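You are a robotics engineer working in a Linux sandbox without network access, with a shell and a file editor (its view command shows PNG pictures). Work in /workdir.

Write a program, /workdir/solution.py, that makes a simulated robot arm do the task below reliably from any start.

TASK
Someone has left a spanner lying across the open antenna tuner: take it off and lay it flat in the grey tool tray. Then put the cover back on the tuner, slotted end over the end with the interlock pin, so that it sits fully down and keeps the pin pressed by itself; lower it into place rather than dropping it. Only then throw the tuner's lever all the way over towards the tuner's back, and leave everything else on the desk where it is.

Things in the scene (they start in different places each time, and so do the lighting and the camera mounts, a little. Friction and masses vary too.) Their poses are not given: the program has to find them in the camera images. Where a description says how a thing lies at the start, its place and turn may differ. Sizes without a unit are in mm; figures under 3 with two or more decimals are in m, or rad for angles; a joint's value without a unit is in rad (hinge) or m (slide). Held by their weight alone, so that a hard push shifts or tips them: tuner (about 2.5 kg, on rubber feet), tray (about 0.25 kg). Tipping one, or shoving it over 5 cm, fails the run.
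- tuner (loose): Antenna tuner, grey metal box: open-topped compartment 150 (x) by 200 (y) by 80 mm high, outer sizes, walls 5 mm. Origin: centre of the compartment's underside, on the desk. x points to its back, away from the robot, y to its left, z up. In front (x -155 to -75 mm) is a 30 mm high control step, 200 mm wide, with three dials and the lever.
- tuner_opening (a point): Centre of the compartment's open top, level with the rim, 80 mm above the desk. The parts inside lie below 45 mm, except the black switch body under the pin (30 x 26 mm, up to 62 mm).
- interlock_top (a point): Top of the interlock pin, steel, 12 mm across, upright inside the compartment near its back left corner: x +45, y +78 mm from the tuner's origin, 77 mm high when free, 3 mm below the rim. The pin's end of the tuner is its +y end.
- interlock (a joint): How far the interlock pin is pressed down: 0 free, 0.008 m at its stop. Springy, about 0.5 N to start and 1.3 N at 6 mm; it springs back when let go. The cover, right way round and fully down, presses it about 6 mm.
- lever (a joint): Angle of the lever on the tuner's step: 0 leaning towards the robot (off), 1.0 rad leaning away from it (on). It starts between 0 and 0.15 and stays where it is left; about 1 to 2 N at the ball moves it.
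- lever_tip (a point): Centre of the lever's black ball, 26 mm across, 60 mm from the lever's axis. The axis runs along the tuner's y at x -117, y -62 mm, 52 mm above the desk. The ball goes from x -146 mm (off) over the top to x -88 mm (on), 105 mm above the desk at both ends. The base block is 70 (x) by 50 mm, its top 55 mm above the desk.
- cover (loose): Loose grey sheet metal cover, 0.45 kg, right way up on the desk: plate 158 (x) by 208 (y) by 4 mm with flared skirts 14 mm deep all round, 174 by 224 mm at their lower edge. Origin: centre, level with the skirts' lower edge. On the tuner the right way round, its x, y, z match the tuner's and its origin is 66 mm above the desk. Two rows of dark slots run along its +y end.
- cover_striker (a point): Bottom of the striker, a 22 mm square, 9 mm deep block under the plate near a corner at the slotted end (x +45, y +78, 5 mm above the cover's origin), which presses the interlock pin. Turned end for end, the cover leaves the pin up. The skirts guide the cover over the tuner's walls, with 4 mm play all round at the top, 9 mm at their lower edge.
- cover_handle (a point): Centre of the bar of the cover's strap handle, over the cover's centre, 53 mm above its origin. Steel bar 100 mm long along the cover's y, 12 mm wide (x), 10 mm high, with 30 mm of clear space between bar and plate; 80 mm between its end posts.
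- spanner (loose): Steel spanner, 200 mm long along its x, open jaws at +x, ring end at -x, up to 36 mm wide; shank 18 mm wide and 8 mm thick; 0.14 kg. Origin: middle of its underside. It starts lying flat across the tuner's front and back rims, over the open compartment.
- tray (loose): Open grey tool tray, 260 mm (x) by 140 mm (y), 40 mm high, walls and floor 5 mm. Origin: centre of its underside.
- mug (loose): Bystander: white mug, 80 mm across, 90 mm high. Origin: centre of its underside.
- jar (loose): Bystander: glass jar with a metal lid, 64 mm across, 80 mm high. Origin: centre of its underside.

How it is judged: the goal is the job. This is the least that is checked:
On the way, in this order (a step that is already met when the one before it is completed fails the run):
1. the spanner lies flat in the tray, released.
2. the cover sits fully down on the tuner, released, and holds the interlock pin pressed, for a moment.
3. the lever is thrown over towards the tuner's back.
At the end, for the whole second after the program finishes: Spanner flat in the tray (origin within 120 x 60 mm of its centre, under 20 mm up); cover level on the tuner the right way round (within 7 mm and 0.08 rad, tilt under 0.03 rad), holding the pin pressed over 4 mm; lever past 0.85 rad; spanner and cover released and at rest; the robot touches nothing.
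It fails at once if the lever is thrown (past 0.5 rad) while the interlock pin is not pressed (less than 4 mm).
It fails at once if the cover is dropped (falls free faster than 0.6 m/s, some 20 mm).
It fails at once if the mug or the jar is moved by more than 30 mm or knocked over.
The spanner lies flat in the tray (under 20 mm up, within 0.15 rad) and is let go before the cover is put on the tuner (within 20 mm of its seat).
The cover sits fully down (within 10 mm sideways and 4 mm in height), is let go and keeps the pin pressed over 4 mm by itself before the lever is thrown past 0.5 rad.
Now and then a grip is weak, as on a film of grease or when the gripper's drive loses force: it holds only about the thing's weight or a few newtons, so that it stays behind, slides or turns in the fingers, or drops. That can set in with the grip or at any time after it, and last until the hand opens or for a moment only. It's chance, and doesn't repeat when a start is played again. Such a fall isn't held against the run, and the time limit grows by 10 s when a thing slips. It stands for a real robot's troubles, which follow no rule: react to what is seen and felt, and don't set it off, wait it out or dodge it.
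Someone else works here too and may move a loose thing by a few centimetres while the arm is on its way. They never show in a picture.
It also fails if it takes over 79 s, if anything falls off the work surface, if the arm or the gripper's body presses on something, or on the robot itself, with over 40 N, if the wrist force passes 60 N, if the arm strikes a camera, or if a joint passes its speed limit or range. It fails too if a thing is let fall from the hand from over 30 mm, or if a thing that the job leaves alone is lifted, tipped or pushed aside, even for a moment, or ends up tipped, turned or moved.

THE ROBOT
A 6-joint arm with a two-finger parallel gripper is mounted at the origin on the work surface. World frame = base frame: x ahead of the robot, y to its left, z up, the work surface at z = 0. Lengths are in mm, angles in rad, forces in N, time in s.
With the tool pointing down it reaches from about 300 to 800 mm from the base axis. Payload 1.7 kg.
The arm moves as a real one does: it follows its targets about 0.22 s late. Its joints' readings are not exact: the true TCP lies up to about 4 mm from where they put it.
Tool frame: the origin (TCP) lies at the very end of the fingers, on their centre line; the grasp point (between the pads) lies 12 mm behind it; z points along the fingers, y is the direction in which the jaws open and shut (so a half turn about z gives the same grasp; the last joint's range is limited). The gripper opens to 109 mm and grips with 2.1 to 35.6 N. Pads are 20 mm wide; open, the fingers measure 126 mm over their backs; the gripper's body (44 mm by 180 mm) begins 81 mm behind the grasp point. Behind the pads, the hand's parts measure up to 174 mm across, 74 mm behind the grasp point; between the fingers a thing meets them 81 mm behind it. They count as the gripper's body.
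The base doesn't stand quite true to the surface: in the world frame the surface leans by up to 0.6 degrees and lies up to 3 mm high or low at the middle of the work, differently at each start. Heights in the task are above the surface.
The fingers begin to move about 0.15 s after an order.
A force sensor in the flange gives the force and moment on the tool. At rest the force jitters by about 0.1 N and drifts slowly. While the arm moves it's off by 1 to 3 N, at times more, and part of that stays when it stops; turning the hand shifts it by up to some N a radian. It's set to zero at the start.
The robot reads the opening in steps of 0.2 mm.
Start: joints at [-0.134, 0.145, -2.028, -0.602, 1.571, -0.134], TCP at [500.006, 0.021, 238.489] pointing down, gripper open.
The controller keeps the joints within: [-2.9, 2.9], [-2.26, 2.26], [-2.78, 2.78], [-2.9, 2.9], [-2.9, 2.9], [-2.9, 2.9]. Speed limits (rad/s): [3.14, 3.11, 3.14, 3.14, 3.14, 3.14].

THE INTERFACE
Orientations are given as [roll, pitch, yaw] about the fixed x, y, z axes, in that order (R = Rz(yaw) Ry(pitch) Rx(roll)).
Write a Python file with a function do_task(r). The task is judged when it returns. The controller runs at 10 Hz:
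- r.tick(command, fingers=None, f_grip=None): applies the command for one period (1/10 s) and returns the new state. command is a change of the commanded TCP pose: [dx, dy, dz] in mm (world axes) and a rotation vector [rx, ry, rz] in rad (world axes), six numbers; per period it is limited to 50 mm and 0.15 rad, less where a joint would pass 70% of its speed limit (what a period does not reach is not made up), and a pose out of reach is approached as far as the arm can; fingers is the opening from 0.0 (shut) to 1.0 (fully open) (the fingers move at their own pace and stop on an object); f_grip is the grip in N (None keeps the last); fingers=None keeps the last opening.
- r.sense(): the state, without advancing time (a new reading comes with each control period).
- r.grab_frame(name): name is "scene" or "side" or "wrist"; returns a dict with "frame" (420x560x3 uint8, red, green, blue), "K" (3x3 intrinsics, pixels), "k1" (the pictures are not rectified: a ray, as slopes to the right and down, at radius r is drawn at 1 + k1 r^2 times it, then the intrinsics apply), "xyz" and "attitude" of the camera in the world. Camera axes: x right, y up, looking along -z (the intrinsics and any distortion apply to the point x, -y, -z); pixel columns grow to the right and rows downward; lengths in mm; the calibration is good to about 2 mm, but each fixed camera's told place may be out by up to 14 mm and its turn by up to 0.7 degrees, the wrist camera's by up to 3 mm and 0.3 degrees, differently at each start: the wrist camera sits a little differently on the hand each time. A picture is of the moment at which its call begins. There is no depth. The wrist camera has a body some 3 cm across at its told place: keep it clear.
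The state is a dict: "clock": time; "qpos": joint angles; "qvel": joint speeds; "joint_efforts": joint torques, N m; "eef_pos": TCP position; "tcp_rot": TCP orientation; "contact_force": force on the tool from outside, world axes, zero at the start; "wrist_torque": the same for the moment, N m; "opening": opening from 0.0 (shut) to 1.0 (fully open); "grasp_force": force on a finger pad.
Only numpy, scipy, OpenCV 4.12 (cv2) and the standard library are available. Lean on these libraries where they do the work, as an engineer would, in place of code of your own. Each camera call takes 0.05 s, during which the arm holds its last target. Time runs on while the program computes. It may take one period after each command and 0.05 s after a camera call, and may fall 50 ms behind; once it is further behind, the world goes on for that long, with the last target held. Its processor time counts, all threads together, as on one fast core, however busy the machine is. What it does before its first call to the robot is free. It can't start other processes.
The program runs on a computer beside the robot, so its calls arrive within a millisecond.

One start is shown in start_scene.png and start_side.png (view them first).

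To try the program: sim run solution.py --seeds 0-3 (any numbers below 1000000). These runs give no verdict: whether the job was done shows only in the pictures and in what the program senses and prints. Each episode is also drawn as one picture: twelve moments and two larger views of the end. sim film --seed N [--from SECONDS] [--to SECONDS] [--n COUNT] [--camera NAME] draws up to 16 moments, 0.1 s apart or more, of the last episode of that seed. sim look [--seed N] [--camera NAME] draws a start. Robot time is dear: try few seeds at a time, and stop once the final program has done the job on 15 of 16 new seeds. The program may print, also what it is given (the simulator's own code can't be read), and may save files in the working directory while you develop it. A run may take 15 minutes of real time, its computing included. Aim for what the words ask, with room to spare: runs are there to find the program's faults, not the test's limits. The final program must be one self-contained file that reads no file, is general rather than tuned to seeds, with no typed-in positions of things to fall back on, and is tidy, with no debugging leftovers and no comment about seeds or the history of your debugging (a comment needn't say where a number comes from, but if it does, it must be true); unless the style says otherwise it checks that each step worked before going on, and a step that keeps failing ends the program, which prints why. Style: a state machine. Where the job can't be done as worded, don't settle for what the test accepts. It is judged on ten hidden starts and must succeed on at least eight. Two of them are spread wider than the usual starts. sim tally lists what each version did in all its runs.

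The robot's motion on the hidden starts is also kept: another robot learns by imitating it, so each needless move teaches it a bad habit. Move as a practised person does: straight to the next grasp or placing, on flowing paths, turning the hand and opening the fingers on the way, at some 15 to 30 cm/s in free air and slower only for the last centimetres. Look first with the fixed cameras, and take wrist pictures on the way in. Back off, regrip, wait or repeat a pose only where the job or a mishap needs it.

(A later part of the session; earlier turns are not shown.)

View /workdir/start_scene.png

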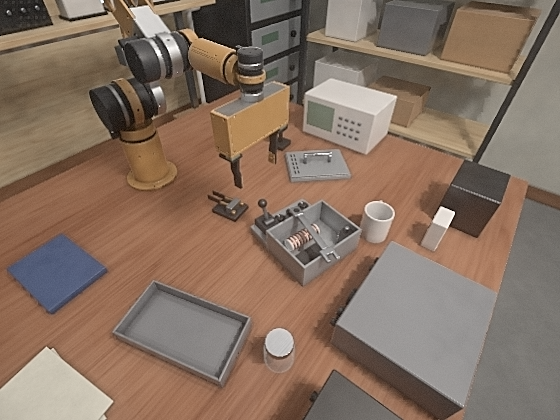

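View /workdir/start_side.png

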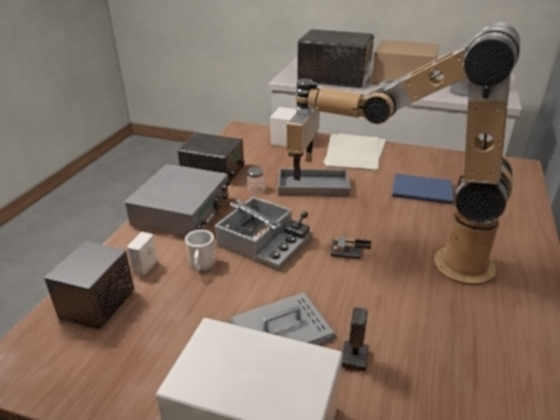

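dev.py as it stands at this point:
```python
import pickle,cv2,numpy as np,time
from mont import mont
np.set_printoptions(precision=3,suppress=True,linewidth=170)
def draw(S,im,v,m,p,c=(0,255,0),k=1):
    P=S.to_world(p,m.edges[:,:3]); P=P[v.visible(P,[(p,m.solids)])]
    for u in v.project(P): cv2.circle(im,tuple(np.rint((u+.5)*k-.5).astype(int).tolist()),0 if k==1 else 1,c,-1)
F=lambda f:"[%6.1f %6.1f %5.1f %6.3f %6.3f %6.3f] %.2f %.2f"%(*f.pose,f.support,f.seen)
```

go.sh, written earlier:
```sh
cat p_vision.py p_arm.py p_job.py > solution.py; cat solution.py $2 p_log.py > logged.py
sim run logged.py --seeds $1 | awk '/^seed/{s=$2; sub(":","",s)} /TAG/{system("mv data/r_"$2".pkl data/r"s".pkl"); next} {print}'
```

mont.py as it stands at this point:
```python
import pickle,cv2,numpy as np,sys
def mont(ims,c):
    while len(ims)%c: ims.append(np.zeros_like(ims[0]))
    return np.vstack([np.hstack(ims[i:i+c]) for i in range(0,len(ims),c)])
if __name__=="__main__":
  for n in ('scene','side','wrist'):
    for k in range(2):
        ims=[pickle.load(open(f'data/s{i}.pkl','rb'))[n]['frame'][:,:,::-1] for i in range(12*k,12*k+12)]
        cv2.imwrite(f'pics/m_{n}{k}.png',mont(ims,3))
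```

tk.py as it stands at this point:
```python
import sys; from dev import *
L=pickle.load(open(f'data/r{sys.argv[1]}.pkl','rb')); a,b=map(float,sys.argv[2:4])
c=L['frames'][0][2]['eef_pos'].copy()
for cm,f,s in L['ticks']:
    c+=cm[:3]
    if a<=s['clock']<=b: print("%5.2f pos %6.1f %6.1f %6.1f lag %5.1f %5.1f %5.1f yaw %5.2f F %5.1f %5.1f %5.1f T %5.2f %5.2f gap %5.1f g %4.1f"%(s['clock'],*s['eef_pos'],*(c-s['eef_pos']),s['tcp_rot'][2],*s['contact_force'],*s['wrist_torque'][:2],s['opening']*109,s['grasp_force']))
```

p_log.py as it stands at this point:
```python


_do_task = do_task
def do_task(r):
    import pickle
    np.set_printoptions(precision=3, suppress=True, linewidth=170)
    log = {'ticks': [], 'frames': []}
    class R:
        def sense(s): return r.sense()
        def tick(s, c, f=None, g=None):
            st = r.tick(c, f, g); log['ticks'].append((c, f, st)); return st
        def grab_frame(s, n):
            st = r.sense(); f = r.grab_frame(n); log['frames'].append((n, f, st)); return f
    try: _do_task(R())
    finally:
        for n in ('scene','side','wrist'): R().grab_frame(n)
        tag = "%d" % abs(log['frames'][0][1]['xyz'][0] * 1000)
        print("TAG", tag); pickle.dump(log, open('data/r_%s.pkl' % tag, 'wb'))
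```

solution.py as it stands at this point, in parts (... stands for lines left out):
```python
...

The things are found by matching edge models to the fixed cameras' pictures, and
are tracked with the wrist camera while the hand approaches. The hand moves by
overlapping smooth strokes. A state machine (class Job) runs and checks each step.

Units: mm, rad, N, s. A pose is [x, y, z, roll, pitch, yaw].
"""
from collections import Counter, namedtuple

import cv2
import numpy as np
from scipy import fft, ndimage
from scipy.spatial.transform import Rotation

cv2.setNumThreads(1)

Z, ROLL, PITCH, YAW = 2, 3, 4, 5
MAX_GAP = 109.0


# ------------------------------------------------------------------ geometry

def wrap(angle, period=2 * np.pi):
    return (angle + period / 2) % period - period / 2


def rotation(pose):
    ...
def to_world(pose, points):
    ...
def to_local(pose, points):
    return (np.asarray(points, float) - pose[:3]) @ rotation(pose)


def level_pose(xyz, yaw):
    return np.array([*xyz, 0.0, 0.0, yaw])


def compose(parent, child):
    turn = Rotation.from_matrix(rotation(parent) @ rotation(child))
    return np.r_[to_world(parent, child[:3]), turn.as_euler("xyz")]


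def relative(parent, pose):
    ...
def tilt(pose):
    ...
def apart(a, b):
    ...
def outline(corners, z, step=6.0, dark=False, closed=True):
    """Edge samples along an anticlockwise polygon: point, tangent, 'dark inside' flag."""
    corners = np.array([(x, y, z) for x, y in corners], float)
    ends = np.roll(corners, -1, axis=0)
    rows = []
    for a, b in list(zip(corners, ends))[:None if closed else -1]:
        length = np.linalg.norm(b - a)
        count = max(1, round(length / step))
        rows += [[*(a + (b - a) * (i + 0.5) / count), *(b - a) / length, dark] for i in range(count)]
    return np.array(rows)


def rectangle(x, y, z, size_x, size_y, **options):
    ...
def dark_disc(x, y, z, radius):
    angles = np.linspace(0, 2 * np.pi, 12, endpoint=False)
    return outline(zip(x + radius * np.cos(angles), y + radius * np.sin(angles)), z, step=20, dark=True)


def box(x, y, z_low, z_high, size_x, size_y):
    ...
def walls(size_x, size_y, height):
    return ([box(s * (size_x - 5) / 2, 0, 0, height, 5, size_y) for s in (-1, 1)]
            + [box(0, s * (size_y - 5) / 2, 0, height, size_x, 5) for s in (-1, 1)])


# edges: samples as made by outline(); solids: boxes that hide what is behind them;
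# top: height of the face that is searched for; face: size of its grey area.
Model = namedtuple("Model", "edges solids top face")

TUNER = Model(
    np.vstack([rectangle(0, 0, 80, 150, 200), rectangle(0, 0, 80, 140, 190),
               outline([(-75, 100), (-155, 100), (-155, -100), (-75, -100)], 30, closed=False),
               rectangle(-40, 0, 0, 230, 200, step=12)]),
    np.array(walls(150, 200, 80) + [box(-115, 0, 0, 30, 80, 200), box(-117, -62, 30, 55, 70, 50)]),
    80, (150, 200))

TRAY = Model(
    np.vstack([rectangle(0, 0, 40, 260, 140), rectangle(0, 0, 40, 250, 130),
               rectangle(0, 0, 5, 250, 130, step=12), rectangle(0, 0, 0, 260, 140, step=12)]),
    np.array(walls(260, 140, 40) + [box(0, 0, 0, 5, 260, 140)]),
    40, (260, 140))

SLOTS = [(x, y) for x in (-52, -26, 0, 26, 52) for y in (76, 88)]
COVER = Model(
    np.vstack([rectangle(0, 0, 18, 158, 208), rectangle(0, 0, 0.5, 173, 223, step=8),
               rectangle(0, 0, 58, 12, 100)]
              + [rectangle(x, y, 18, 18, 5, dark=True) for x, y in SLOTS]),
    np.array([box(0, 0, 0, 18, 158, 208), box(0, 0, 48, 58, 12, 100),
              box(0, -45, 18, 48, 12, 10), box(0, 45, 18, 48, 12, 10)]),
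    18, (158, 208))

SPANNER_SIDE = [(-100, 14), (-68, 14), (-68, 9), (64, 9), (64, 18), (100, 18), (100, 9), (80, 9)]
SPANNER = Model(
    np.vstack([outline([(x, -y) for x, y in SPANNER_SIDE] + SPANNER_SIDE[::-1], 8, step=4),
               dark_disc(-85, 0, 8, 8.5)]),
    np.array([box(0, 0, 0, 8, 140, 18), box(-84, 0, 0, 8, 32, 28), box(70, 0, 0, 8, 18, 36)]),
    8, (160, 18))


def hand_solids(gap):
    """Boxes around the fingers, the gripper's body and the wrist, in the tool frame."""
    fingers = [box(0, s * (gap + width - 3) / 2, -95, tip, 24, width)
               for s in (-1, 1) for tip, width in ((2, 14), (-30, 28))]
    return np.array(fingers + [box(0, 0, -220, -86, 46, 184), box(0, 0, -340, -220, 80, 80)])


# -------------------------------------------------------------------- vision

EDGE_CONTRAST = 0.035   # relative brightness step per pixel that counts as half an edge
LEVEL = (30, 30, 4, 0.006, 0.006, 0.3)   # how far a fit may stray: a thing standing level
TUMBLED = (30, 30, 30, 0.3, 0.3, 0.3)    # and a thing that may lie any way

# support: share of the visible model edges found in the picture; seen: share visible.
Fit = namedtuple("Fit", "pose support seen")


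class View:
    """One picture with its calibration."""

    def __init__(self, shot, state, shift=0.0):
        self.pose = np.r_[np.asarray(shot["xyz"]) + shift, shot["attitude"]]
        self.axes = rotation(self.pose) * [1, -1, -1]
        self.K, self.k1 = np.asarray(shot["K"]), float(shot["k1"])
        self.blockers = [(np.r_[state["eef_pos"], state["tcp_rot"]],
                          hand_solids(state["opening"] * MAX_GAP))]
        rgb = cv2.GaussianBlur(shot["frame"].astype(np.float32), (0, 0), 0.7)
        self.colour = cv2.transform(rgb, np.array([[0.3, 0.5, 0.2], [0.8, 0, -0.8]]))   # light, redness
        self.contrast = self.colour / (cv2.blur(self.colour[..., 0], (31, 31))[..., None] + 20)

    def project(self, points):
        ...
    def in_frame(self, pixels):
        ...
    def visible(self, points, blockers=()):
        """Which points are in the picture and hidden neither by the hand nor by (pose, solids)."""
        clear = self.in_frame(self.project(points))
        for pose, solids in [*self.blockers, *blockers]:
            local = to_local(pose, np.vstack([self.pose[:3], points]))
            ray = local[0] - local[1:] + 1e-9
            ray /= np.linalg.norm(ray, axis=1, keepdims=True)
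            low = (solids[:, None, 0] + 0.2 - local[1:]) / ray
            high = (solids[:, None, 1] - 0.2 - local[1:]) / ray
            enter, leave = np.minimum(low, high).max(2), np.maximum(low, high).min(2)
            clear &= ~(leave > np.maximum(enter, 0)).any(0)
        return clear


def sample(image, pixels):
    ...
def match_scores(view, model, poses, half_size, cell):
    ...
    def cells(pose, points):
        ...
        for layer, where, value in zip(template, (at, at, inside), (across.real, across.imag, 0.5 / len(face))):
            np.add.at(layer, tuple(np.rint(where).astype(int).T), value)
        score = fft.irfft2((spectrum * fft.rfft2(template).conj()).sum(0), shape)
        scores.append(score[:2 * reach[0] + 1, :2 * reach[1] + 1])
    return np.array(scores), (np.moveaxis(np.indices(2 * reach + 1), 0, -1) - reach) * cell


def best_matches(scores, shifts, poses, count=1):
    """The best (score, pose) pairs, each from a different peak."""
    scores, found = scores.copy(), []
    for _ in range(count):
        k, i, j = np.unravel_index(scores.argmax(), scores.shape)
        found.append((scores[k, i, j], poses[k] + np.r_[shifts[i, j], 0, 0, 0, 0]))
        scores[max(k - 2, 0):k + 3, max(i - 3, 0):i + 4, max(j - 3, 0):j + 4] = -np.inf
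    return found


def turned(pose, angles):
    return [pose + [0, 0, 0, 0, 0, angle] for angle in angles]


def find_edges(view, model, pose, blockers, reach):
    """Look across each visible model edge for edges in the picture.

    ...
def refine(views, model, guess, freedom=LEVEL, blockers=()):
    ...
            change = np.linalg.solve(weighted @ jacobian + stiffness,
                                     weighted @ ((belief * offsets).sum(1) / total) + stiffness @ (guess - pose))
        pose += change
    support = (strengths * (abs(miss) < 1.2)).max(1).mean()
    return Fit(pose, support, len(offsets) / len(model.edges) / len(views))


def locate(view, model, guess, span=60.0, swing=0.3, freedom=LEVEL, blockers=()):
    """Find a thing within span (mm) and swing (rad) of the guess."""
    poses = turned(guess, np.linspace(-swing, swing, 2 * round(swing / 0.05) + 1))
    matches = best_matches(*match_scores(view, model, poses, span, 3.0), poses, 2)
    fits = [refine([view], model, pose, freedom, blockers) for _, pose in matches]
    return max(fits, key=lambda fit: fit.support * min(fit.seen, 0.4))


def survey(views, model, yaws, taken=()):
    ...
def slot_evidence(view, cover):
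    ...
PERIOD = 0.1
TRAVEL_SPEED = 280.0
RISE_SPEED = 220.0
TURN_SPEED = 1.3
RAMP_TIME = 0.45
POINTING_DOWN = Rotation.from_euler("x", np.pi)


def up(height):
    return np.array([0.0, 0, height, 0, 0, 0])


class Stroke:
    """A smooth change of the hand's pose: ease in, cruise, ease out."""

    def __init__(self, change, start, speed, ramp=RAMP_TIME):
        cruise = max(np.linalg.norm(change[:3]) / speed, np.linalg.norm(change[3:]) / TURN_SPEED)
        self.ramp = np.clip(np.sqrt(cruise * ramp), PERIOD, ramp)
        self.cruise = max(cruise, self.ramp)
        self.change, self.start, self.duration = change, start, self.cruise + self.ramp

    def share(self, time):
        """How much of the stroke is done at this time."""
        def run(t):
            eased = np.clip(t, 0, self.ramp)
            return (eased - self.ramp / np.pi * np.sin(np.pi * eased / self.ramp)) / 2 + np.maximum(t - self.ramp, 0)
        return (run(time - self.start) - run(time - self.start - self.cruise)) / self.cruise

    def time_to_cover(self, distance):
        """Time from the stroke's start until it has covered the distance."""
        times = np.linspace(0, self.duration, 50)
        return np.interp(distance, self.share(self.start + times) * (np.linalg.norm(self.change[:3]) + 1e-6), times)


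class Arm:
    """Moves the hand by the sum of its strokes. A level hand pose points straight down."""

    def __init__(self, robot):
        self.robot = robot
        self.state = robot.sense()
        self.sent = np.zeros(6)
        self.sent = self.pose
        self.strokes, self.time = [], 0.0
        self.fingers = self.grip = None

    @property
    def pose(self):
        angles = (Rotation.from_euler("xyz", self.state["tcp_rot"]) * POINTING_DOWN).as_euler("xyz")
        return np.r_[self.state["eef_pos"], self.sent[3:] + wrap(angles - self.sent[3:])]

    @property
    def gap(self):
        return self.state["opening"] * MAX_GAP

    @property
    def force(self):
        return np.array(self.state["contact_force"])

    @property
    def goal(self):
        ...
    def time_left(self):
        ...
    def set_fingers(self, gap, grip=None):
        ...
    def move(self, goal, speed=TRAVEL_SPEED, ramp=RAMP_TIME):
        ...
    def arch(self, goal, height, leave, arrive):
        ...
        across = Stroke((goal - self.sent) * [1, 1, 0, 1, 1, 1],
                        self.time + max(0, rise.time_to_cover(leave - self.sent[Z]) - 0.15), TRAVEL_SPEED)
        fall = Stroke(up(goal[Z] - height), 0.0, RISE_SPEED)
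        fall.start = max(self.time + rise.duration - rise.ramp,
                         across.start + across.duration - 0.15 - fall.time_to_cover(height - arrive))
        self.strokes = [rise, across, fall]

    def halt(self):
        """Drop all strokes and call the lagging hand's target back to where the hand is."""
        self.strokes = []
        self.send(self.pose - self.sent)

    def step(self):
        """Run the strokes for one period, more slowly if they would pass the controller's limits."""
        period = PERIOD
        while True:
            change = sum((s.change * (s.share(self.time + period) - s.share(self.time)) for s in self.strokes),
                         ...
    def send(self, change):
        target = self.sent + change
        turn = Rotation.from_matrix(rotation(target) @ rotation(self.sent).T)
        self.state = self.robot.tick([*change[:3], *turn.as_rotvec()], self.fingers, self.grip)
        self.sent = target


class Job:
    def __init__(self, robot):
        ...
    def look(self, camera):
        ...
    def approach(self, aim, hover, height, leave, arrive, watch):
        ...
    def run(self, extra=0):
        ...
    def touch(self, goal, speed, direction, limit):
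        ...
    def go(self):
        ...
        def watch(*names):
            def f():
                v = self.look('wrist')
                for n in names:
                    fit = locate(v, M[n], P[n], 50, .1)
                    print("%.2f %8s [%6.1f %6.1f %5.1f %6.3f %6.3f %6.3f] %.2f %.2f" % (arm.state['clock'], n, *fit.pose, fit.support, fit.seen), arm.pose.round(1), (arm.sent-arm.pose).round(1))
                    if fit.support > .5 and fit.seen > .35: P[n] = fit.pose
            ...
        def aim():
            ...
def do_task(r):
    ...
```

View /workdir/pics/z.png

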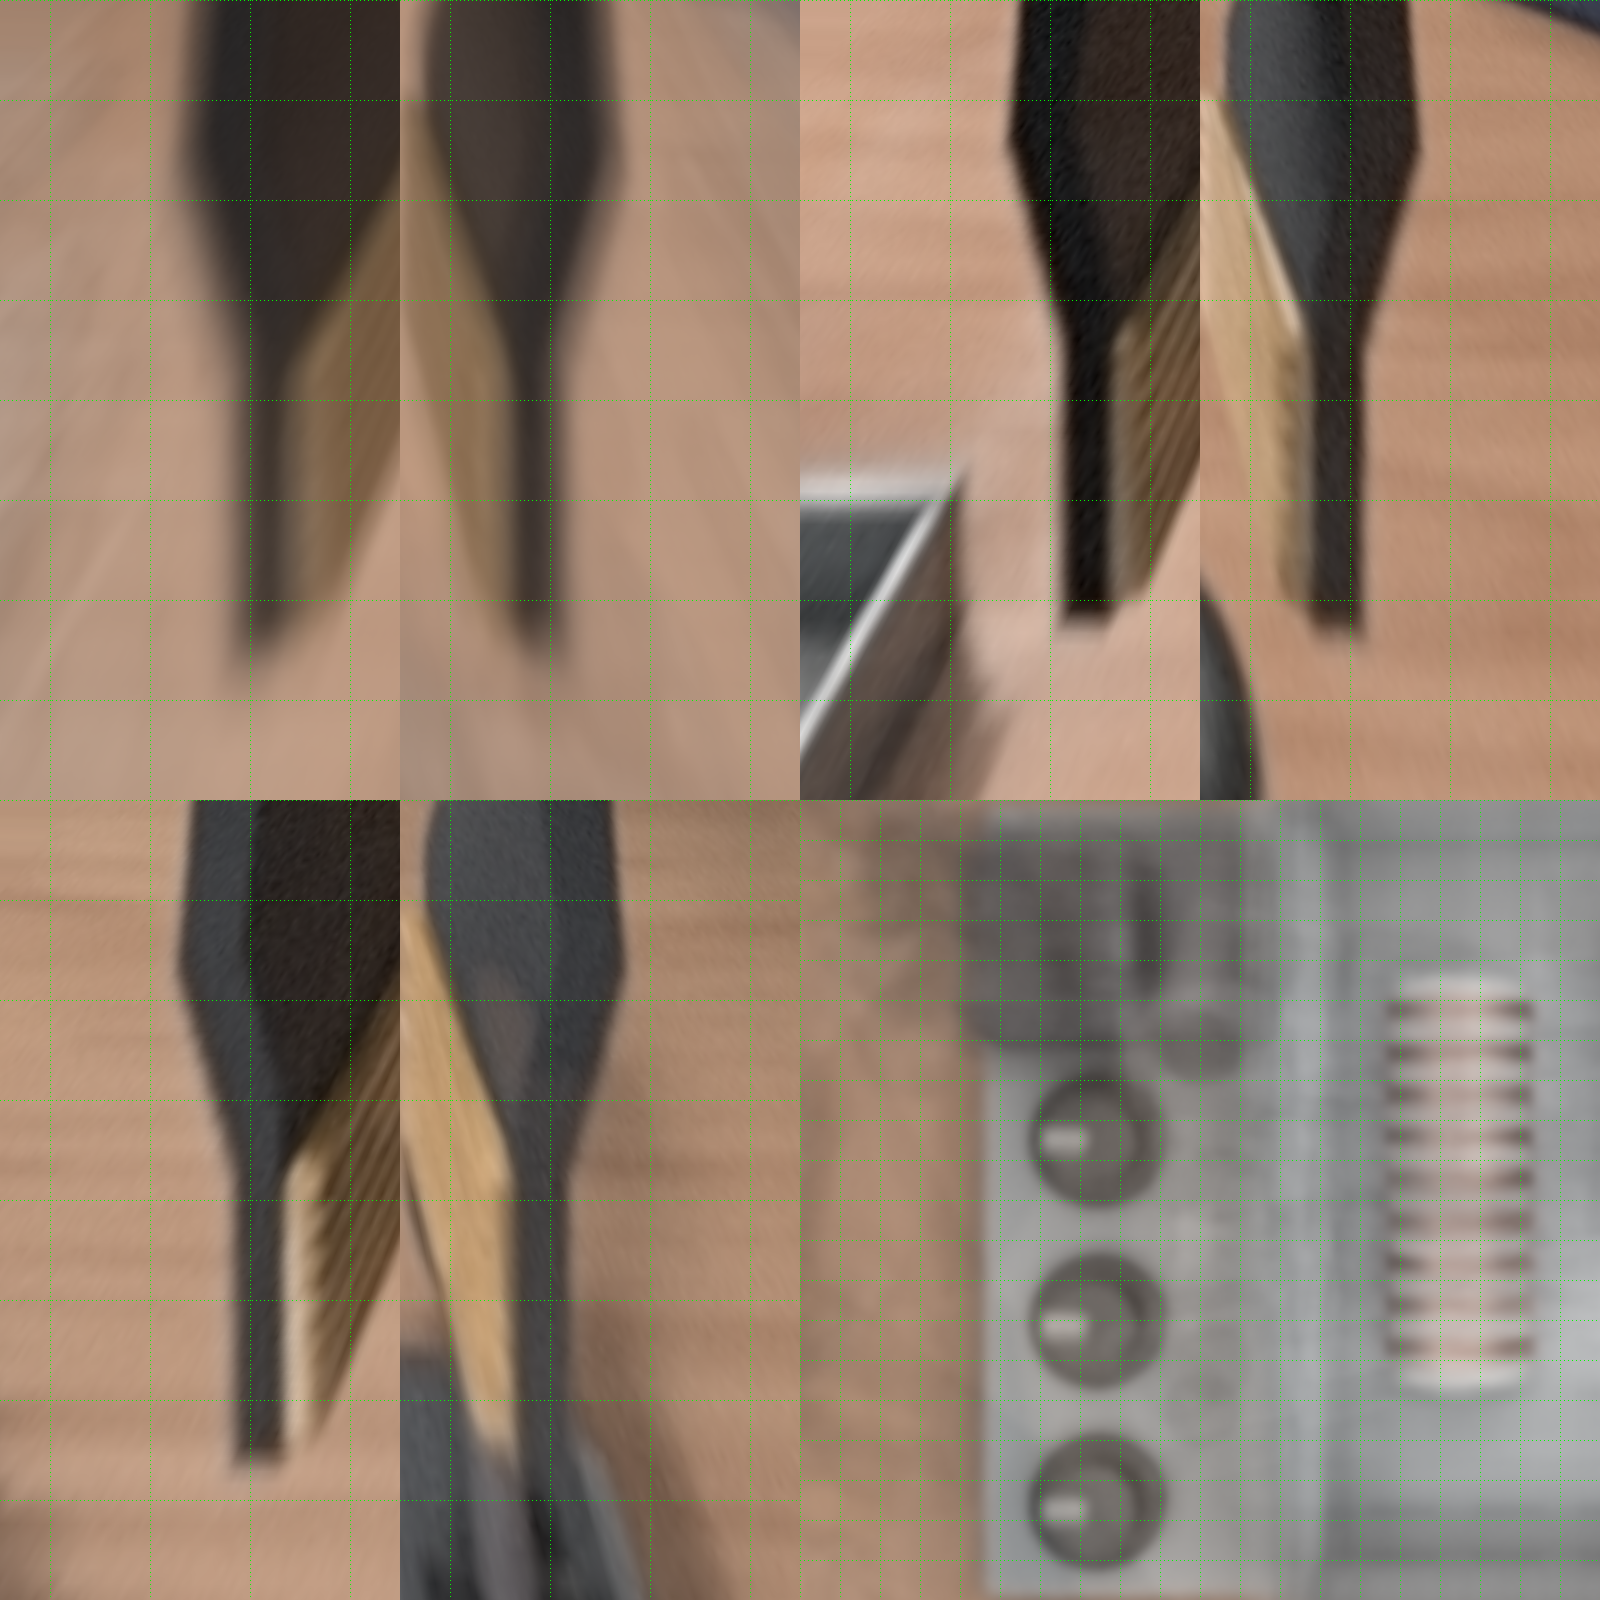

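```bash
cd /workdir; python3 - <<'E'
s=open('p_vision.py').read()
s=s.replace("from collections import Counter, namedtuple","from collections import Counter, deque, namedtuple")
s=s.replace("""               rectangle(-40, 0, 0, 230, 200, step=12)]),""","""               rectangle(-40, 0, 0, 230, 200, step=12)]
              + [dark_disc(-125, y, 32, 17) for y in (-15, 30, 75)]),""")
s=s.replace("np.linspace(0, 2 * np.pi, 12, endpoint=False)","np.linspace(0, 2 * np.pi, 16, endpoint=False)")
s=s.replace('''

def hand_solids''','''
# The open fingers' dark faces that look at the wrist camera, in the tool frame.
FINGER_FACE = [(67.9, -67), (68.9, -50.4), (63.2, -29.3), (63.2, 0), (58, 0), (58, -20)]
FINGERS = Model(
    np.vstack([outline(face, 8, step=2, dark=True, closed=False)
               for face in (FINGER_FACE, [(-y, z) for y, z in FINGER_FACE[::-1]])])[:, [2, 0, 1, 5, 3, 4, 6]],
    np.zeros((0, 2, 3)), None, None)


def ball_centre(angle):
    """The lever's ball in the tuner's frame."""
    return np.array([-117 + 60 * np.sin(angle - 0.5), -62, 52 + 60 * np.cos(angle - 0.5)])


def hand_solids''')
s=s.replace('''def compose(''','''def up(height):
    return level_pose((0, 0, height), 0)


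def compose(''')
s=s.replace('''def tilt(''','''def inverse(pose):
    return relative(pose, np.zeros(6))


def half_turn(pose):
    return compose(pose, level_pose((0, 0, 0), np.pi))


def tilt(''')
s=s.replace('''def turned(pose, angles):
    return [pose + [0, 0, 0, 0, 0, angle] for angle in angles]''','''def turned(pose, angles):
    return [compose(pose, level_pose((0, 0, 0), angle)) for angle in angles]''')
s=s.replace('''LEVEL = (30, 30, 4, 0.006, 0.006, 0.3)   # how far a fit may stray: a thing standing level
TUMBLED = (30, 30, 30, 0.3, 0.3, 0.3)    # and a thing that may lie any way
''','''
# How far a fit may stray from its guess, in each coordinate of the pose.
LEVEL = (30, 30, 4, 0.004, 0.004, 0.3)
SLIDING = (30, 30, 0.1, 0.001, 0.001, 0.3)
TUMBLED = (30, 30, 30, 0.3, 0.3, 0.3)
NUDGED = (4, 4, 0.1, 0.001, 0.001, 0.005)
SHIFTED = (4, 4, 4, 0.0001, 0.0001, 0.0001)
''')
s=s.replace('''        self.blockers = [(np.r_[state["eef_pos"], state["tcp_rot"]],
                          hand_solids(state["opening"] * MAX_GAP))]
''','''        self.tool = np.r_[state["eef_pos"], state["tcp_rot"]]
        self.hand = hand_solids(state["opening"] * MAX_GAP)
''').replace("[*self.blockers, *blockers]","[(self.tool, self.hand), *blockers]")
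s=s.replace('''def locate(''','''def merit(fit):
    return fit.support * min(1.0, fit.seen / MIN_SEEN)


def locate(''').replace("key=lambda fit: fit.support * min(fit.seen, 0.4)","key=merit")
s=s.replace('''Fit = namedtuple("Fit", "pose support seen")
''','''Fit = namedtuple("Fit", "pose support seen")
MIN_SUPPORT = 0.5
MIN_SEEN = 0.35
''')
s+='''

def locate_fallen(views, model, last, desk):
    """Find a thing that fell from the pose last, lying flat or propped up on something.

    The first view proposes poses; all the views together choose between them.
    """
    def leans(angle):
        if model is SPANNER:
            return [(0, angle), (0, -angle)]
        return [(angle * np.cos(a), angle * np.sin(a)) for a in np.arange(8) * np.pi / 4]

    lies = [(height, (0, 0)) for height in (0, 40, 66, 80)]
    lies += [(height, lean) for height, angle in ((22, 0.2), (75, 0.2), (50, 0.45), (65, 0.75))
             for lean in leans(angle)]
    swing = np.pi if model is SPANNER else 1.0
    fits = []
    for height, lean in lies:
        poses = [np.r_[last[:2], desk + height, lean, last[YAW] + turn] for turn in np.arange(-swing, swing, 0.08)]
        for _, pose in best_matches(*match_scores(views[0], model, poses, 130, 4.0), poses, 2):
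            fits.append(refine(views[:1], model, pose, TUMBLED))
    fits = [refine(views[:1], model, fit.pose, TUMBLED) for fit in sorted(fits, key=merit)[-8:]]
    best = max((refine(views[:1] + views, model, fit.pose, TUMBLED) for fit in fits), key=merit)
    return refine(views[:1], model, best.pose, (30, 30, 2, 0.03, 0.03, 0.3))


def mount_error(view):
    """How far the wrist camera sits from its told place, in the tool frame, judged by the open fingers."""
    guesses = [compose(view.tool, level_pose((x, y, 0), 0)) for x in (-2, 0, 2) for y in (-2, 0, 2)]
    bare = copy(view)
    bare.hand = FINGERS.solids
    fit = max((refine([bare], FINGERS, guess, SHIFTED) for guess in guesses), key=merit)
    return -to_local(view.tool, fit.pose[:3]) if fit.support > 0.6 else np.zeros(3)


def lever_angle(view, tuner):
    """The angle at which the picture best shows the lever's ball, as a dark disc."""
    around = np.linspace(0, 2 * np.pi, 32, endpoint=False)
    ring = np.column_stack([np.cos(around), np.sin(around)]) @ view.axes[:, :2].T

    def darkness(angle, aside):
        centre = to_world(tuner, ball_centre(angle) + [0, aside, 0])
        rings = centre + np.multiply.outer([BALL_RADIUS - 2, BALL_RADIUS + 2.5], ring)
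        inside, outside = sample(view.contrast, view.project(rings))[..., 0]
        return np.clip(outside - inside, -0.3, 0.3).mean()

    return max(np.arange(0, 1.11, 0.02), key=lambda angle: max(darkness(angle, y) for y in (-2, 0, 2)))
'''
s=s.replace("namedtuple\n\nimport cv2","namedtuple\nfrom copy import copy\n\nimport cv2").replace("MAX_GAP = 109.0\n","MAX_GAP = 109.0\nBALL_RADIUS = 13.0\n")
open('p_vision.py','w').write(s)

s=open('p_arm.py').read()
s=s.replace('''def up(height):
    return np.array([0.0, 0, height, 0, 0, 0])


''','')
s=s.replace('''    def halt(self):
        """Drop all strokes and call the lagging hand's target back to where the hand is."""
        self.strokes = []
        self.send(self.pose - self.sent)
''','''    def halt(self, relief):
        """Drop all strokes and call the target back to the lagging hand, plus a small relief."""
        self.strokes = []
        self.send(level_pose(np.clip(self.pose[:3] + relief - self.sent[:3], -28, 28), 0))
''')
s=s.replace('''    @property
    def force(self):
        return np.array(self.state["contact_force"])

''','').replace('''        self.fingers = self.grip = None
''','''        self.fingers = self.grip = None
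        self.forces = deque([np.array(self.state["contact_force"])], maxlen=5)
''').replace('''        self.sent = target
''','''        self.forces.append(np.array(self.state["contact_force"]))
        self.sent = target
''')
open('p_arm.py','w').write(s)
E
cat > p_job.py <<'E'


# ------------------------------------------------------------------- the job

GRIP = 35.0
OPEN_GAP = 54.0         # clears the shank, the handle and the ball, and fits in the tray
NARROW_GAP = 34.0       # for a fallen spanner, which may lie close to a wall
CREEP_SPEED = 14.0
TOUCH_FORCE = 4.0
CLEAR_HEIGHT = 136.0    # above the lever, the seated cover's handle, the mug and the jar
LOOK_HEIGHT = 230.0
SEAT_HEIGHT = 66.0
TRAY_FLOOR = 5.0
PICTURE_EVERY = 3       # periods
MAX_SETBACKS = 4        # per thing


class Thing:
    """A loose thing and what is known of its pose."""

    def __init__(self, name, model, freedom=LEVEL, grasp_height=None, width=None):
        self.name, self.model, self.freedom = name, model, freedom
        self.grasp_height, self.width = grasp_height, width
        self.pose = self.rest = None
        self.misses = 0

    @property
    def blocker(self):
        return self.pose, self.model.solids

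    @property
    def in_sight(self):
        return self.misses < 2

    def assume(self, pose):
        """Take the thing to rest at this pose, for the wrist camera to confirm."""
        self.pose, self.rest, self.misses = pose.copy(), pose[Z:YAW].copy(), 2

    def track(self, view, blockers=()):
        """Follow the thing in a wrist picture, also if someone has moved it."""
        guess = np.r_[self.pose[:2], self.rest, self.pose[YAW]]
        fit = refine([view], self.model, guess, self.freedom, blockers)
        if fit.seen < MIN_SEEN:
            return
        elsewhere = locate(view, self.model, guess, 66, 0.4, self.freedom, blockers)
        if merit(elsewhere) > merit(fit) + 0.06:
            fit = elsewhere
        if self.model is COVER and slot_evidence(view, fit.pose) < -0.2:
            fit = refine([view], COVER, half_turn(fit.pose), self.freedom, blockers)
            self.rest[1:] *= -1
        if merit(fit) < MIN_SUPPORT:
            self.misses += 1
        else:
            self.pose, self.misses = fit.pose, 0


class Setback(Exception):
    """A step failed, and the named thing has to be looked for again."""

    def __init__(self, name, reason):
        super().__init__(f"the {name} {reason}")
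        self.name = name


def wrist_allows(hand):
    """Whether the last joint can turn the hand this far, with room to spare."""
    return max(abs(hand[YAW]), abs(hand[YAW] - np.arctan2(hand[1], hand[0]))) < 2.45


def upright(hand):
    """The hand pose without a lean too small to be more than noise."""
    return level_pose(hand[:3], hand[YAW]) if tilt(hand) < 0.04 else hand


class Job:
    """The state machine. A state is a method that returns the next state or raises a Setback."""

    def __init__(self, robot):
        self.robot, self.arm = robot, Arm(robot)
        self.tuner, self.tray = Thing("tuner", TUNER), Thing("tray", TRAY)
        self.spanner = Thing("spanner", SPANNER, SLIDING, grasp_height=-3, width=18)
        self.cover = Thing("cover", COVER, grasp_height=40, width=12)
        self.camera_error = {name: np.zeros(3) for name in ("scene", "side", "wrist")}
        self.load = None        # the thing in the hand
        self.held = None        # its pose relative to the hand
        self.taken_at = None    # the hand's pose when it took hold

    def run(self):
        recovery = {"spanner": self.find_spanner, "tray": self.find_tray, "cover": self.find_cover,
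                    "tuner": self.find_tuner, "lever": self.find_cover, "desk": self.survey_desk}
        setbacks, state = Counter(), self.survey_desk
        while state:
            try:
                state = state()
            except Setback as setback:
                print(f"{state.__name__}: {setback}")
                self.arm.strokes = []
                setbacks[setback.name] += 1
                if setbacks[setback.name] > MAX_SETBACKS:
                    print(f"Giving up after {setbacks[setback.name]} tries: {setback}.")
                    self.withdraw()
                    return
                state = recovery[setback.name]
        print("Done: spanner in the tray, cover seated, lever thrown.")

    # States of the job

    def survey_desk(self):
        """Find everything, and correct the cameras' told places by the fingers and the tuner."""
        fixed = [self.look("scene"), self.look("side")]
        self.camera_error["wrist"] += mount_error(self.look("wrist"))
        wrist = self.look("wrist")
        rough = survey(fixed, TUNER, np.arange(-1.2, 1.21, 0.08)).pose
        rough = level_pose((*rough[:2], 0), rough[YAW])
        self.tuner.assume(rough)
        close = locate(wrist, TUNER, rough, 36, 0.1)
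        if close.support > MIN_SUPPORT and close.seen > 0.2:
            self.tuner.pose = close.pose
            self.align_fixed_cameras(fixed)

        tray = survey(fixed, TRAY, np.arange(0, np.pi, 0.08), [rough])
        cover = survey(fixed, COVER, np.arange(0, 2 * np.pi, 0.08), [rough, tray.pose])
        across = compose(self.tuner.pose, up(TUNER.top))
        spanner = locate(wrist, SPANNER, across, (36, 84), 0.8, SLIDING)
        if merit(spanner) < MIN_SUPPORT:
            spanner = locate(fixed[0], SPANNER, across, (36, 66), 0.8, SLIDING)
        for thing, fit in ((self.tray, tray), (self.cover, cover), (self.spanner, spanner)):
            if merit(fit) < 0.35:
                raise Setback("desk", f"shows no {thing.name}")
            thing.assume(fit.pose if thing is self.spanner else self.on_desk(fit.pose))
        return self.pick_spanner

    def pick_spanner(self):
        def watch():
            view = self.look("wrist")
            self.spanner.track(view, [self.tuner.blocker, self.tray.blocker] if fallen else [])
            self.tuner.track(view, [self.spanner.blocker])
            if not fallen:
                self.spanner.pose[Z] = self.spanner.rest[0] = self.desk + TUNER.top

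        fallen = abs(self.spanner.pose[Z] - self.desk - TUNER.top) > 8 or tilt(self.spanner.pose) > 0.08
        self.arm.set_fingers(NARROW_GAP if fallen else OPEN_GAP)
        self.pick(self.spanner, watch, lambda hand: 0.0, by_feel=fallen)
        return self.place_spanner

    def place_spanner(self):
        def options():
            lying = compose(self.tray.pose, up(TRAY_FLOOR))
            hands = [self.hand_for(pose) for pose in (lying, half_turn(lying))]
            return [hand + up(max(0.0, lying[Z] - hand[Z]) + 10 * np.sin(tilt(hand))) for hand in hands]

        def watch():
            view = self.look("wrist")
            self.track_load(view)
            self.tray.track(view, [self.spanner.blocker, self.tuner.blocker])

        aim = self.choose(options)
        self.approach(self.tray, lambda: aim() + up(52), watch, leave=28, arrive=45)
        touched = self.advance(aim(), 110, feel=8)
        if touched and self.arm.pose[Z] > aim()[Z] + 15:
            raise Setback("tray", "is in the spanner's way")
        self.release()
        fit = refine([self.look("wrist")], SPANNER, self.spanner.pose, LEVEL)
        if fit.support < 0.3 or not self.in_tray(fit.pose):
            raise Setback("spanner", "is not seen lying flat in the tray")
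        return self.pick_cover

    def pick_cover(self):
        def watch():
            over_tuner = apart(self.arm.pose, self.tuner.pose) < 150
            if over_tuner or apart(self.arm.pose, self.cover.pose) < 260:
                view = self.look("wrist")
                self.cover.track(view, [self.tuner.blocker])
                if over_tuner:
                    self.tuner.track(view, [self.cover.blocker])

        def later_turn(hand):
            return abs(compose(self.seat, relative(self.cover.pose, hand))[YAW] - hand[YAW])

        self.arm.set_fingers(OPEN_GAP)
        self.pick(self.cover, watch, later_turn)
        return self.place_cover

    def place_cover(self):
        def watch():
            if next(pictures) % 2 == 0 or self.arm.time_left < 0.6:
                view = self.look("wrist")
                self.track_load(view)
                self.track_control_step(view)
            else:
                self.check_tuner_from_afar()

        pictures = count()
        self.approach(self.tuner, lambda: self.hand_for(self.seat) + up(24), watch,
                      leave=max(25, self.desk + 100 - self.lowest_point()), arrive=35)
        touched = self.advance(self.hand_for(self.seat), 32, feel=5, force=TOUCH_FORCE + 2)
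        if touched and self.arm.pose[Z] > self.hand_for(self.seat)[Z] + 7:
            raise Setback("tuner", "stops the cover above its seat")
        self.release()
        return self.throw_lever

    def throw_lever(self):
        """Check the cover on the way to the lever, straddle the ball and push it over with one pad."""
        def watch():
            view = self.look("wrist")
            fit = refine([view], COVER, self.cover.pose, TUMBLED)
            if fit.support < 0.6:
                fit = max(fit, locate(view, COVER, self.seat, freedom=TUMBLED), key=merit)
            if fit.seen > MIN_SEEN:
                verdicts.append(fit.support > MIN_SUPPORT and self.is_seated(fit.pose)
                                and slot_evidence(view, fit.pose) >= 0)
                if verdicts[-1]:
                    self.follow_seated_cover(view, fit.pose)
                self.cover.misses = 0 if np.mean(verdicts) >= 0.5 else 2

        def beside_ball(angle, ahead):
            return level_pose(to_world(self.tuner.pose, ball_centre(angle) + [ahead, 0, -8]),
                              self.tuner.pose[YAW] + quarter_turn)

        arm, verdicts = self.arm, []
        quarter_turn = np.copysign(np.pi / 2, arm.sent[YAW] - self.tuner.pose[YAW])
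        self.cover.assume(self.cover.pose)
        self.approach(self.cover, lambda: beside_ball(0, 3) + up(42), watch, leave=26, arrive=0)
        if self.advance(beside_ball(0, 3), 120, force=2 * TOUCH_FORCE, blend=0.15):
            raise Setback("lever", "is in the fingers' way")
        backwards = rotation(self.tuner.pose)[:, 0]
        self.advance(beside_ball(1, OPEN_GAP / 2 - BALL_RADIUS), 110, backwards, feel=5,
                     force=TOUCH_FORCE + 1, early_force=3 * TOUCH_FORCE)
        arm.move(arm.goal - level_pose(8 * backwards, 0))
        self.step()
        arm.move(arm.goal + up(75), RISE_SPEED)
        self.finish()
        if lever_angle(self.look("wrist"), self.tuner.pose) < 0.9:
            raise Setback("lever", "is not all the way over")
        return None

    # States of recovery

    def find_spanner(self):
        self.find_again(self.spanner)
        return self.pick_cover if self.in_tray(self.spanner.pose) else self.pick_spanner

    def find_cover(self):
        view = self.find_again(self.cover)
        if slot_evidence(view, self.cover.pose) < -0.2:
            self.cover.assume(half_turn(self.cover.pose))
        if not self.is_seated(self.cover.pose):
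            return self.pick_cover
        self.follow_seated_cover(view, self.cover.pose)
        return self.throw_lever

    def find_tray(self):
        self.rise_to(LOOK_HEIGHT)
        fit = survey([self.look("scene"), self.look("side")], TRAY, np.arange(0, np.pi, 0.08),
                     [self.tuner.pose, self.cover.pose])
        self.tray.assume(self.on_desk(fit.pose))
        return self.place_spanner

    def find_tuner(self):
        self.rise_to(LOOK_HEIGHT)
        self.check_tuner_from_afar(tolerance=0)
        return self.place_cover

    def withdraw(self):
        """Leave things safe after giving up: put any load back, and lift the hand clear."""
        with suppress(Setback):
            if self.load:
                self.rise_to(LOOK_HEIGHT)
                self.arm.arch(self.taken_at + up(30), 0, 0, self.arm.sent[Z])
                self.finish()
                self.advance(self.taken_at, 30, feel=10)
                self.release()
        self.rise_to(LOOK_HEIGHT)

    # What is where

    @property
    def desk(self):
        return self.tuner.pose[Z]

    @property
    def seat(self):
        return level_pose(self.tuner.pose[:3], self.tuner.pose[YAW]) + up(SEAT_HEIGHT)

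    def on_desk(self, pose):
        return level_pose((*pose[:2], self.desk), pose[YAW])

    def hand_for(self, pose):
        """The hand pose that brings the load to this pose."""
        hand = upright(compose(pose, inverse(self.held)))
        hand[:3] += pose[:3] - to_world(hand, self.held[:3])
        return hand

    def lowest_point(self):
        """Height of the fingertips or of the load's lowest point."""
        if not self.load:
            return self.arm.sent[Z]
        outline_below = self.load.model.edges[:, :3] * [1, 1, 0]
        return to_world(compose(self.arm.sent, self.held), outline_below)[:, Z].min()

    def in_tray(self, spanner):
        ends = to_local(self.tray.pose, to_world(spanner, [(-100, 0, 0), (100, 0, 0)]))
        return (abs(ends[:, :2]) < (128, 62)).all() and ends[:, Z].max() < 24

    def is_seated(self, cover):
        return (abs(cover[Z] - self.seat[Z]) < 4 and tilt(cover) < 0.04
                and abs(wrap(cover[YAW] - self.seat[YAW])) < 0.6 and apart(cover, self.seat) < 80)

    # Looking

    def look(self, camera):
        error = self.camera_error[camera]
        if camera == "wrist":
            error = Rotation.from_euler("xyz", self.arm.state["tcp_rot"]).apply(error)
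        return View(self.robot.grab_frame(camera), self.arm.state, error)

    def align_fixed_cameras(self, views):
        """Shift the fixed cameras so that they see the tuner where the wrist camera does."""
        for name, view in zip(("scene", "side"), views):
            shift = self.tuner.pose[:3] - locate(view, TUNER, self.tuner.pose, 54, 0.05, SLIDING).pose[:3]
            self.camera_error[name] += shift
            view.pose[:3] += shift

    def check_tuner_from_afar(self, tolerance=5.0):
        """Notice with the fixed cameras if the tuner moves while the cover hides it from the wrist."""
        def agrees(fit):
            return apart(fit.pose, self.tuner.pose) + 80 * abs(wrap(fit.pose[YAW] - self.tuner.pose[YAW])) < tolerance

        views, fits, blockers = [], [], [self.cover.blocker]
        for camera in ("scene", "side") if self.cover.pose[1] > self.tuner.pose[1] else ("side", "scene"):
            views.append(self.look(camera))
            fits.append(locate(views[-1], TUNER, self.tuner.pose, 66, 0.35, SLIDING, blockers))
            if agrees(fits[-1]):
                self.tuner.misses = 0
                return
        unmoved = refine(views, TUNER, self.tuner.pose, SLIDING, blockers)
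        best = max([unmoved] + [refine(views, TUNER, fit.pose, SLIDING, blockers) for fit in fits], key=merit)
        if merit(best) > MIN_SUPPORT:
            self.tuner.misses = 0
            if not agrees(best):
                self.tuner.pose = best.pose

    def track_control_step(self, view):
        """Trim the tuner's pose by its step and dials, which show beside the cover."""
        fit = refine([view], TUNER, self.tuner.pose, NUDGED, [(self.cover.pose, COVER_ENVELOPE)])
        if fit.support > 0.6 and fit.seen > 0.1:
            self.tuner.pose = fit.pose

    def follow_seated_cover(self, view, pose):
        self.cover.pose = pose
        if apart(pose, self.tuner.pose) > 8 or abs(wrap(pose[YAW] - self.tuner.pose[YAW])) > 0.06:
            self.tuner.pose = refine([view], TUNER, self.on_desk(pose), SLIDING, [(pose, COVER_ENVELOPE)]).pose
        self.track_control_step(view)

    def track_load(self, view):
        """See how the load sits in the fingers, where it may slide and swing."""
        hand, load = self.arm.pose, self.load
        fit = refine([view], load.model, load.pose, IN_HAND)
        if fit.support < 0.6:
            swung = [compose(hand, compose(np.array([0, 0, slide, 0, swing, 0]), self.held))
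                     for slide in (0, -6) for swing in (-0.45, -0.3, -0.15, 0, 0.15, 0.3, 0.45)]
            other = max((refine([view], load.model, pose, IN_HAND) for pose in swung), key=merit)
            if merit(other) > merit(fit) + 0.1:
                fit = other
        held = relative(hand, fit.pose)
        # One picture gives the thin spanner's lean too poorly to trust a small change.
        if merit(fit) > MIN_SUPPORT and (load is self.cover or abs(held[PITCH] - self.held[PITCH]) > 0.12):
            self.held, load.pose = held, fit.pose

    def find_again(self, thing):
        """Find a thing that stayed behind or, from higher up, one that fell or was moved."""
        self.arm.set_fingers(OPEN_GAP)
        self.finish(settle=3)
        view = self.look("wrist")
        stayed = refine([view], thing.model, np.r_[thing.pose[:2], thing.rest, thing.pose[YAW]], thing.freedom)
        if self.taken_at is not None and apart(self.arm.pose, self.taken_at) < 15 and merit(stayed) > 0.7:
            self.taken_at = None
            thing.assume(stayed.pose)
            return view

        self.rise_to(LOOK_HEIGHT, over=thing.pose)
        views = [self.look(camera) for camera in ("wrist", "scene", "side")]
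        fit = locate_fallen(views, thing.model, thing.pose, self.desk)
        if merit(fit) < MIN_SUPPORT:
            anywhere = survey(views[1:], thing.model, np.arange(0, 2 * np.pi, 0.08), [self.tuner.pose])
            if merit(anywhere) > MIN_SUPPORT:
                thing.assume(self.on_desk(anywhere.pose))
            raise Setback(thing.name, "cannot be seen below the hand")
        if thing is self.spanner:
            fit.pose[ROLL] = 0
        thing.assume(fit.pose)
        if tilt(fit.pose) > 1.1:
            raise Setback(thing.name, "stands too steeply to be grasped")
        for other in (self.tuner, self.tray):
            other.track(views[0], [thing.blocker])
        return views[0]

    # Moving

    def step(self):
        """Run one period, feeling whether the load is still in the fingers."""
        self.arm.step()
        if self.load:
            self.load.pose = compose(self.arm.pose, self.held)
            if self.arm.gap < self.load.width / 3:
                lost, self.load = self.load, None
                raise Setback(lost.name, "slipped out of the fingers")

    def finish(self, settle=1):
        while self.arm.strokes:
            self.step()
        for _ in range(settle):
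            self.step()

    def rise_to(self, height, over=None):
        sent = self.arm.sent
        goal = sent.copy() if over is None else level_pose(over[:3], sent[YAW])
        goal[Z] = self.desk + height
        self.arm.arch(goal, 0, self.desk + CLEAR_HEIGHT, goal[Z])
        self.finish(settle=2)

    def choose(self, options, later_turn=lambda hand: 0.0):
        """Settle on the hand pose that needs least turning. Returns a function that gives it afresh."""
        first = min(options(), key=lambda hand: (not wrist_allows(hand),
                                                 abs(hand[YAW] - self.arm.sent[YAW]) + 2 * later_turn(hand)))
        return lambda: min(options(), key=lambda hand: abs(hand[YAW] - first[YAW]))

    def approach(self, thing, aim, watch, leave, arrive):
        """Travel to aim(), steering by watch(), and return still moving once the hand is lined up.

        The first leave and last arrive millimetres are vertical; the rest clears everything on the desk.
        """
        arm, goal = self.arm, aim()
        if apart(goal, arm.sent) < 60 and abs(goal - arm.sent)[3:].max() < 0.3 and not self.load:
            arm.move(goal, RISE_SPEED)
        else:
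            height = self.desk + CLEAR_HEIGHT + max(0.0, arm.sent[Z] - self.lowest_point())
            arm.arch(goal, height if self.load else height + 10, min(height, arm.sent[Z] + leave), goal[Z] + arrive)
        for period in range(1, 120):
            self.step()
            arriving = arm.time_left < 0.35
            if arriving or (period % PICTURE_EVERY == 0 and arm.time_left > 0.45):
                watch()
                change = aim() - arm.goal
                arm.move(aim())
                if arriving and np.linalg.norm(change[:3]) + 100 * abs(change[YAW]) < 5:
                    break
        if not thing.in_sight:
            raise Setback(thing.name, "does not lie as expected")

    def advance(self, goal, speed, direction=(0, 0, -1), feel=0.0, force=TOUCH_FORCE, early_force=6.0, blend=0.0):
        """Move to the goal, but stop at a touch and return whether there was one.

        With feel, the hand creeps from that far before the goal to a little beyond it.
        """
        arm, along = self.arm, level_pose(direction, 0)
        free_force = np.median(arm.forces, axis=0)
        arm.move(goal - feel * along, speed, 0.35)
        creep_to = goal + (feel + 5) * along if feel else None
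        while arm.time_left > blend:
            if creep_to is not None and arm.time_left < 0.25:
                arm.move(creep_to, CREEP_SPEED, 0.2)
                creep_to = None
            self.step()
            near = (goal - arm.pose) @ along < feel + 2
            if (free_force - arm.forces[-1]) @ direction > (force if near else max(force, early_force)):
                arm.halt(-1.5 * along[:3])
                return True
        return False

    def pick(self, thing, watch, later_turn, by_feel=False):
        """Approach a thing along its own vertical, close on it and check the grip."""
        def options():
            hand = upright(compose(thing.pose, up(thing.grasp_height)))
            return hand, half_turn(hand)

        arm, aim = self.arm, self.choose(options, later_turn)
        self.approach(thing, lambda: compose(aim(), up(36)), watch, leave=60,
                      arrive=max(20, self.desk + 80 - aim()[Z]))
        goal = aim()
        inwards = -rotation(goal)[:, Z]
        if by_feel:
            touched = self.advance(compose(goal, up(8)), 60, inwards, feel=6)
        else:
            touched = self.advance(goal, 90, inwards, force=2 * TOUCH_FORCE)
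        if touched and (goal - arm.pose)[:3] @ inwards > 11:
            raise Setback(thing.name, "cannot be reached by the fingers")

        arm.set_fingers(0, GRIP)
        for period in range(15):
            gap = arm.gap
            self.step()
            if period >= 3 and abs(arm.gap - gap) < 0.5:
                break
        self.taken_at = arm.pose
        if abs(arm.gap - thing.width) > 4 or arm.state["grasp_force"] < GRIP / 2:
            raise Setback(thing.name, "is not firmly between the fingers")
        # Closing has centred the thing between the pads and squared it to them.
        self.load, self.held = thing, relative(arm.pose, thing.pose)
        self.held[1] = 0
        self.held[YAW] -= wrap(self.held[YAW], np.pi / 2)

    def release(self):
        load, self.load = self.load, None
        self.arm.set_fingers(OPEN_GAP)
        for _ in range(10):
            self.step()
            if self.arm.gap > load.width + 10:
                return
        raise Setback(load.name, "was not let go")


def do_task(r):
    Job(r).run()
E
python3 - <<'E'
s=open('p_vision.py').read()
s=s.replace("from copy import copy\n","from contextlib import suppress\nfrom copy import copy\nfrom itertools import count\n")
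s=s.replace("NUDGED =","IN_HAND = (5, 5, 5, 0.05, 0.05, 0.05)\nNUDGED =")
s=s.replace("    18, (158, 208))\n","    18, (158, 208))\nCOVER_ENVELOPE = np.array([box(0, 0, 0, 4, 178, 228), box(0, 0, 0, 19, 164, 214)])\n")
s=s.replace("""        count = max(1, round(length / step))
        rows += [[*(a + (b - a) * (i + 0.5) / count), *(b - a) / length, dark] for i in range(count)]""","""        n = max(1, round(length / step))
        rows += [[*(a + (b - a) * (i + 0.5) / n), *(b - a) / length, dark] for i in range(n)]""")
s=s.replace("poses, count=1)","poses, number)").replace("in range(count)","in range(number)")
open('p_vision.py','w').write(s)
E
cat > t4.py <<'E'
from dev import *
from p_vision import *
E=[]
for i in range(24):
    d=pickle.load(open(f'data/s{i}.pkl','rb')); w=View(d['wrist'],d['state']); e=mount_error(w); E.append(e)
    w.hand=FINGERS.solids; print(i,e,refine([w],FINGERS,compose(w.tool,level_pose(-e,0)),SHIFTED).support)
print(np.mean(E,0),np.std(E,0))
E
python3 t4.py
cat > p_dbg.py <<'E'


_F=lambda p:"[%6.1f %6.1f %5.1f %6.3f %6.3f %6.3f]"%tuple(p)
_LOG=[]
def _spy():
    J={}
    def P(*a): print("%5.2f"%J['j'].arm.state['clock'],*a)
    def Q(*a): _LOG.append(" ".join(map(str,("%5.2f"%J['j'].arm.state['clock'],)+a)))
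    def after(cls,name,f):
        o=getattr(cls,name) if cls else globals()[name]
        def w(*a,**k):
            r=o(*a,**k); f(r,*a,**k); return r
        w.__name__=name
        setattr(cls,name,w) if cls else globals().__setitem__(name,w)
    after(Job,'__init__',lambda r,j,_:J.update(j=j))
    after(Setback,'__init__',lambda r,s,*a:P('SETBACK',_F(J['j'].arm.pose),'gap %.1f'%J['j'].arm.gap))
    after(Thing,'track',lambda r,t,*a:Q('track',t.name,_F(t.pose),t.misses))
    after(Job,'track_load',lambda r,j,v:Q('held',_F(j.held)))
    after(Job,'track_control_step',lambda r,j,v:Q('step',_F(j.tuner.pose)))
    after(Job,'check_tuner_from_afar',lambda r,j,**k:Q('afar',_F(j.tuner.pose)))
    names={id(TUNER):'tuner',id(TRAY):'tray',id(COVER):'cover',id(SPANNER):'spanner',id(FINGERS):'f'}
    after(None,'refine',lambda r,v,m,*a:Q('      fit',len(v),names[id(m)],_F(r.pose),'%.2f %.2f'%r[1:]))
    after(None,'locate_fallen',lambda r,*a:P('fallen',_F(r.pose),'%.2f %.2f'%r[1:]))
    after(Job,'is_seated',lambda r,j,c:(Q('seated',r,_F(relative(j.seat,c))),J.setdefault('v',[]).append(int(r))))
    after(Job,'in_tray',lambda r,j,c:P('in_tray',r,_F(relative(j.tray.pose,c))))
    after(Job,'advance',lambda r,j,g,*a,**k:(r or k.get('feel')) and P('touch',r,(j.arm.pose-g)[:3].round(1)))
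    after(None,'lever_angle',lambda r,*a:P('lever %.2f'%r,'cover',_F(relative(J['j'].seat,J['j'].cover.pose)),J['v']))
_spy()
E
sed -i "s/log = {'ticks': \[\], 'frames': \[\]}/log = {'ticks': [], 'frames': [], 'text': _LOG}/" p_log.py; sed -i 's/solution.py \$2/solution.py p_dbg.py $2/' go.sh
cat > tx.py <<'E'
import sys,pickle
a,b=map(float,sys.argv[2:4])
for l in pickle.load(open(f'data/r{sys.argv[1]}.pkl','rb'))['text']:
    if a<=float(l.split()[0])<=b and (len(sys.argv)>4 or ' fit ' not in l): print(l)
E
```

```text
0 [ 1.646 -0.664 -0.884] 0.9568369
1 [ 1.256  2.292 -1.361] 0.9399501
2 [ 2.181  0.114 -2.185] 0.9443289
3 [-0.278  0.26  -0.565] 0.8781847
4 [-0.473  0.23  -4.157] 0.94042414
5 [-2.125 -0.203 -2.9  ] 0.9599361
6 [ 0.147 -0.538  0.421] 0.94829804
7 [ 0.09   1.13  -1.383] 0.947155
8 [ 0.694  1.648 -1.019] 0.94961905
9 [-0.064 -0.796 -1.263] 0.92454773
10 [ 1.867  2.236 -3.096] 0.95193905
11 [ 2.414 -0.33  -2.642] 0.9447542
12 [-1.085  0.748  0.077] 0.95176494
13 [-0.019 -1.043 -0.712] 0.9354192
14 [ 1.19  -0.319 -1.409] 0.94082415
15 [-0.591  3.204 -0.114] 0.8066981
16 [ 1.499  0.975 -0.172] 0.94034404
17 [-1.883  1.085  0.221] 0.93965757
18 [1.681 0.106 0.358] 0.95151407
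19 [ 0.651  2.162 -1.699] 0.9486223
20 [-0.104  0.298 -0.654] 0.94325167
21 [-1.035  0.297 -1.426] 0.96294373
22 [ 1.112 -0.144 -3.12 ] 0.8907433
23 [0.558 0.253 0.325] 0.8938485
[ 0.389  0.542 -1.223] [1.202 1.079 1.237]
```

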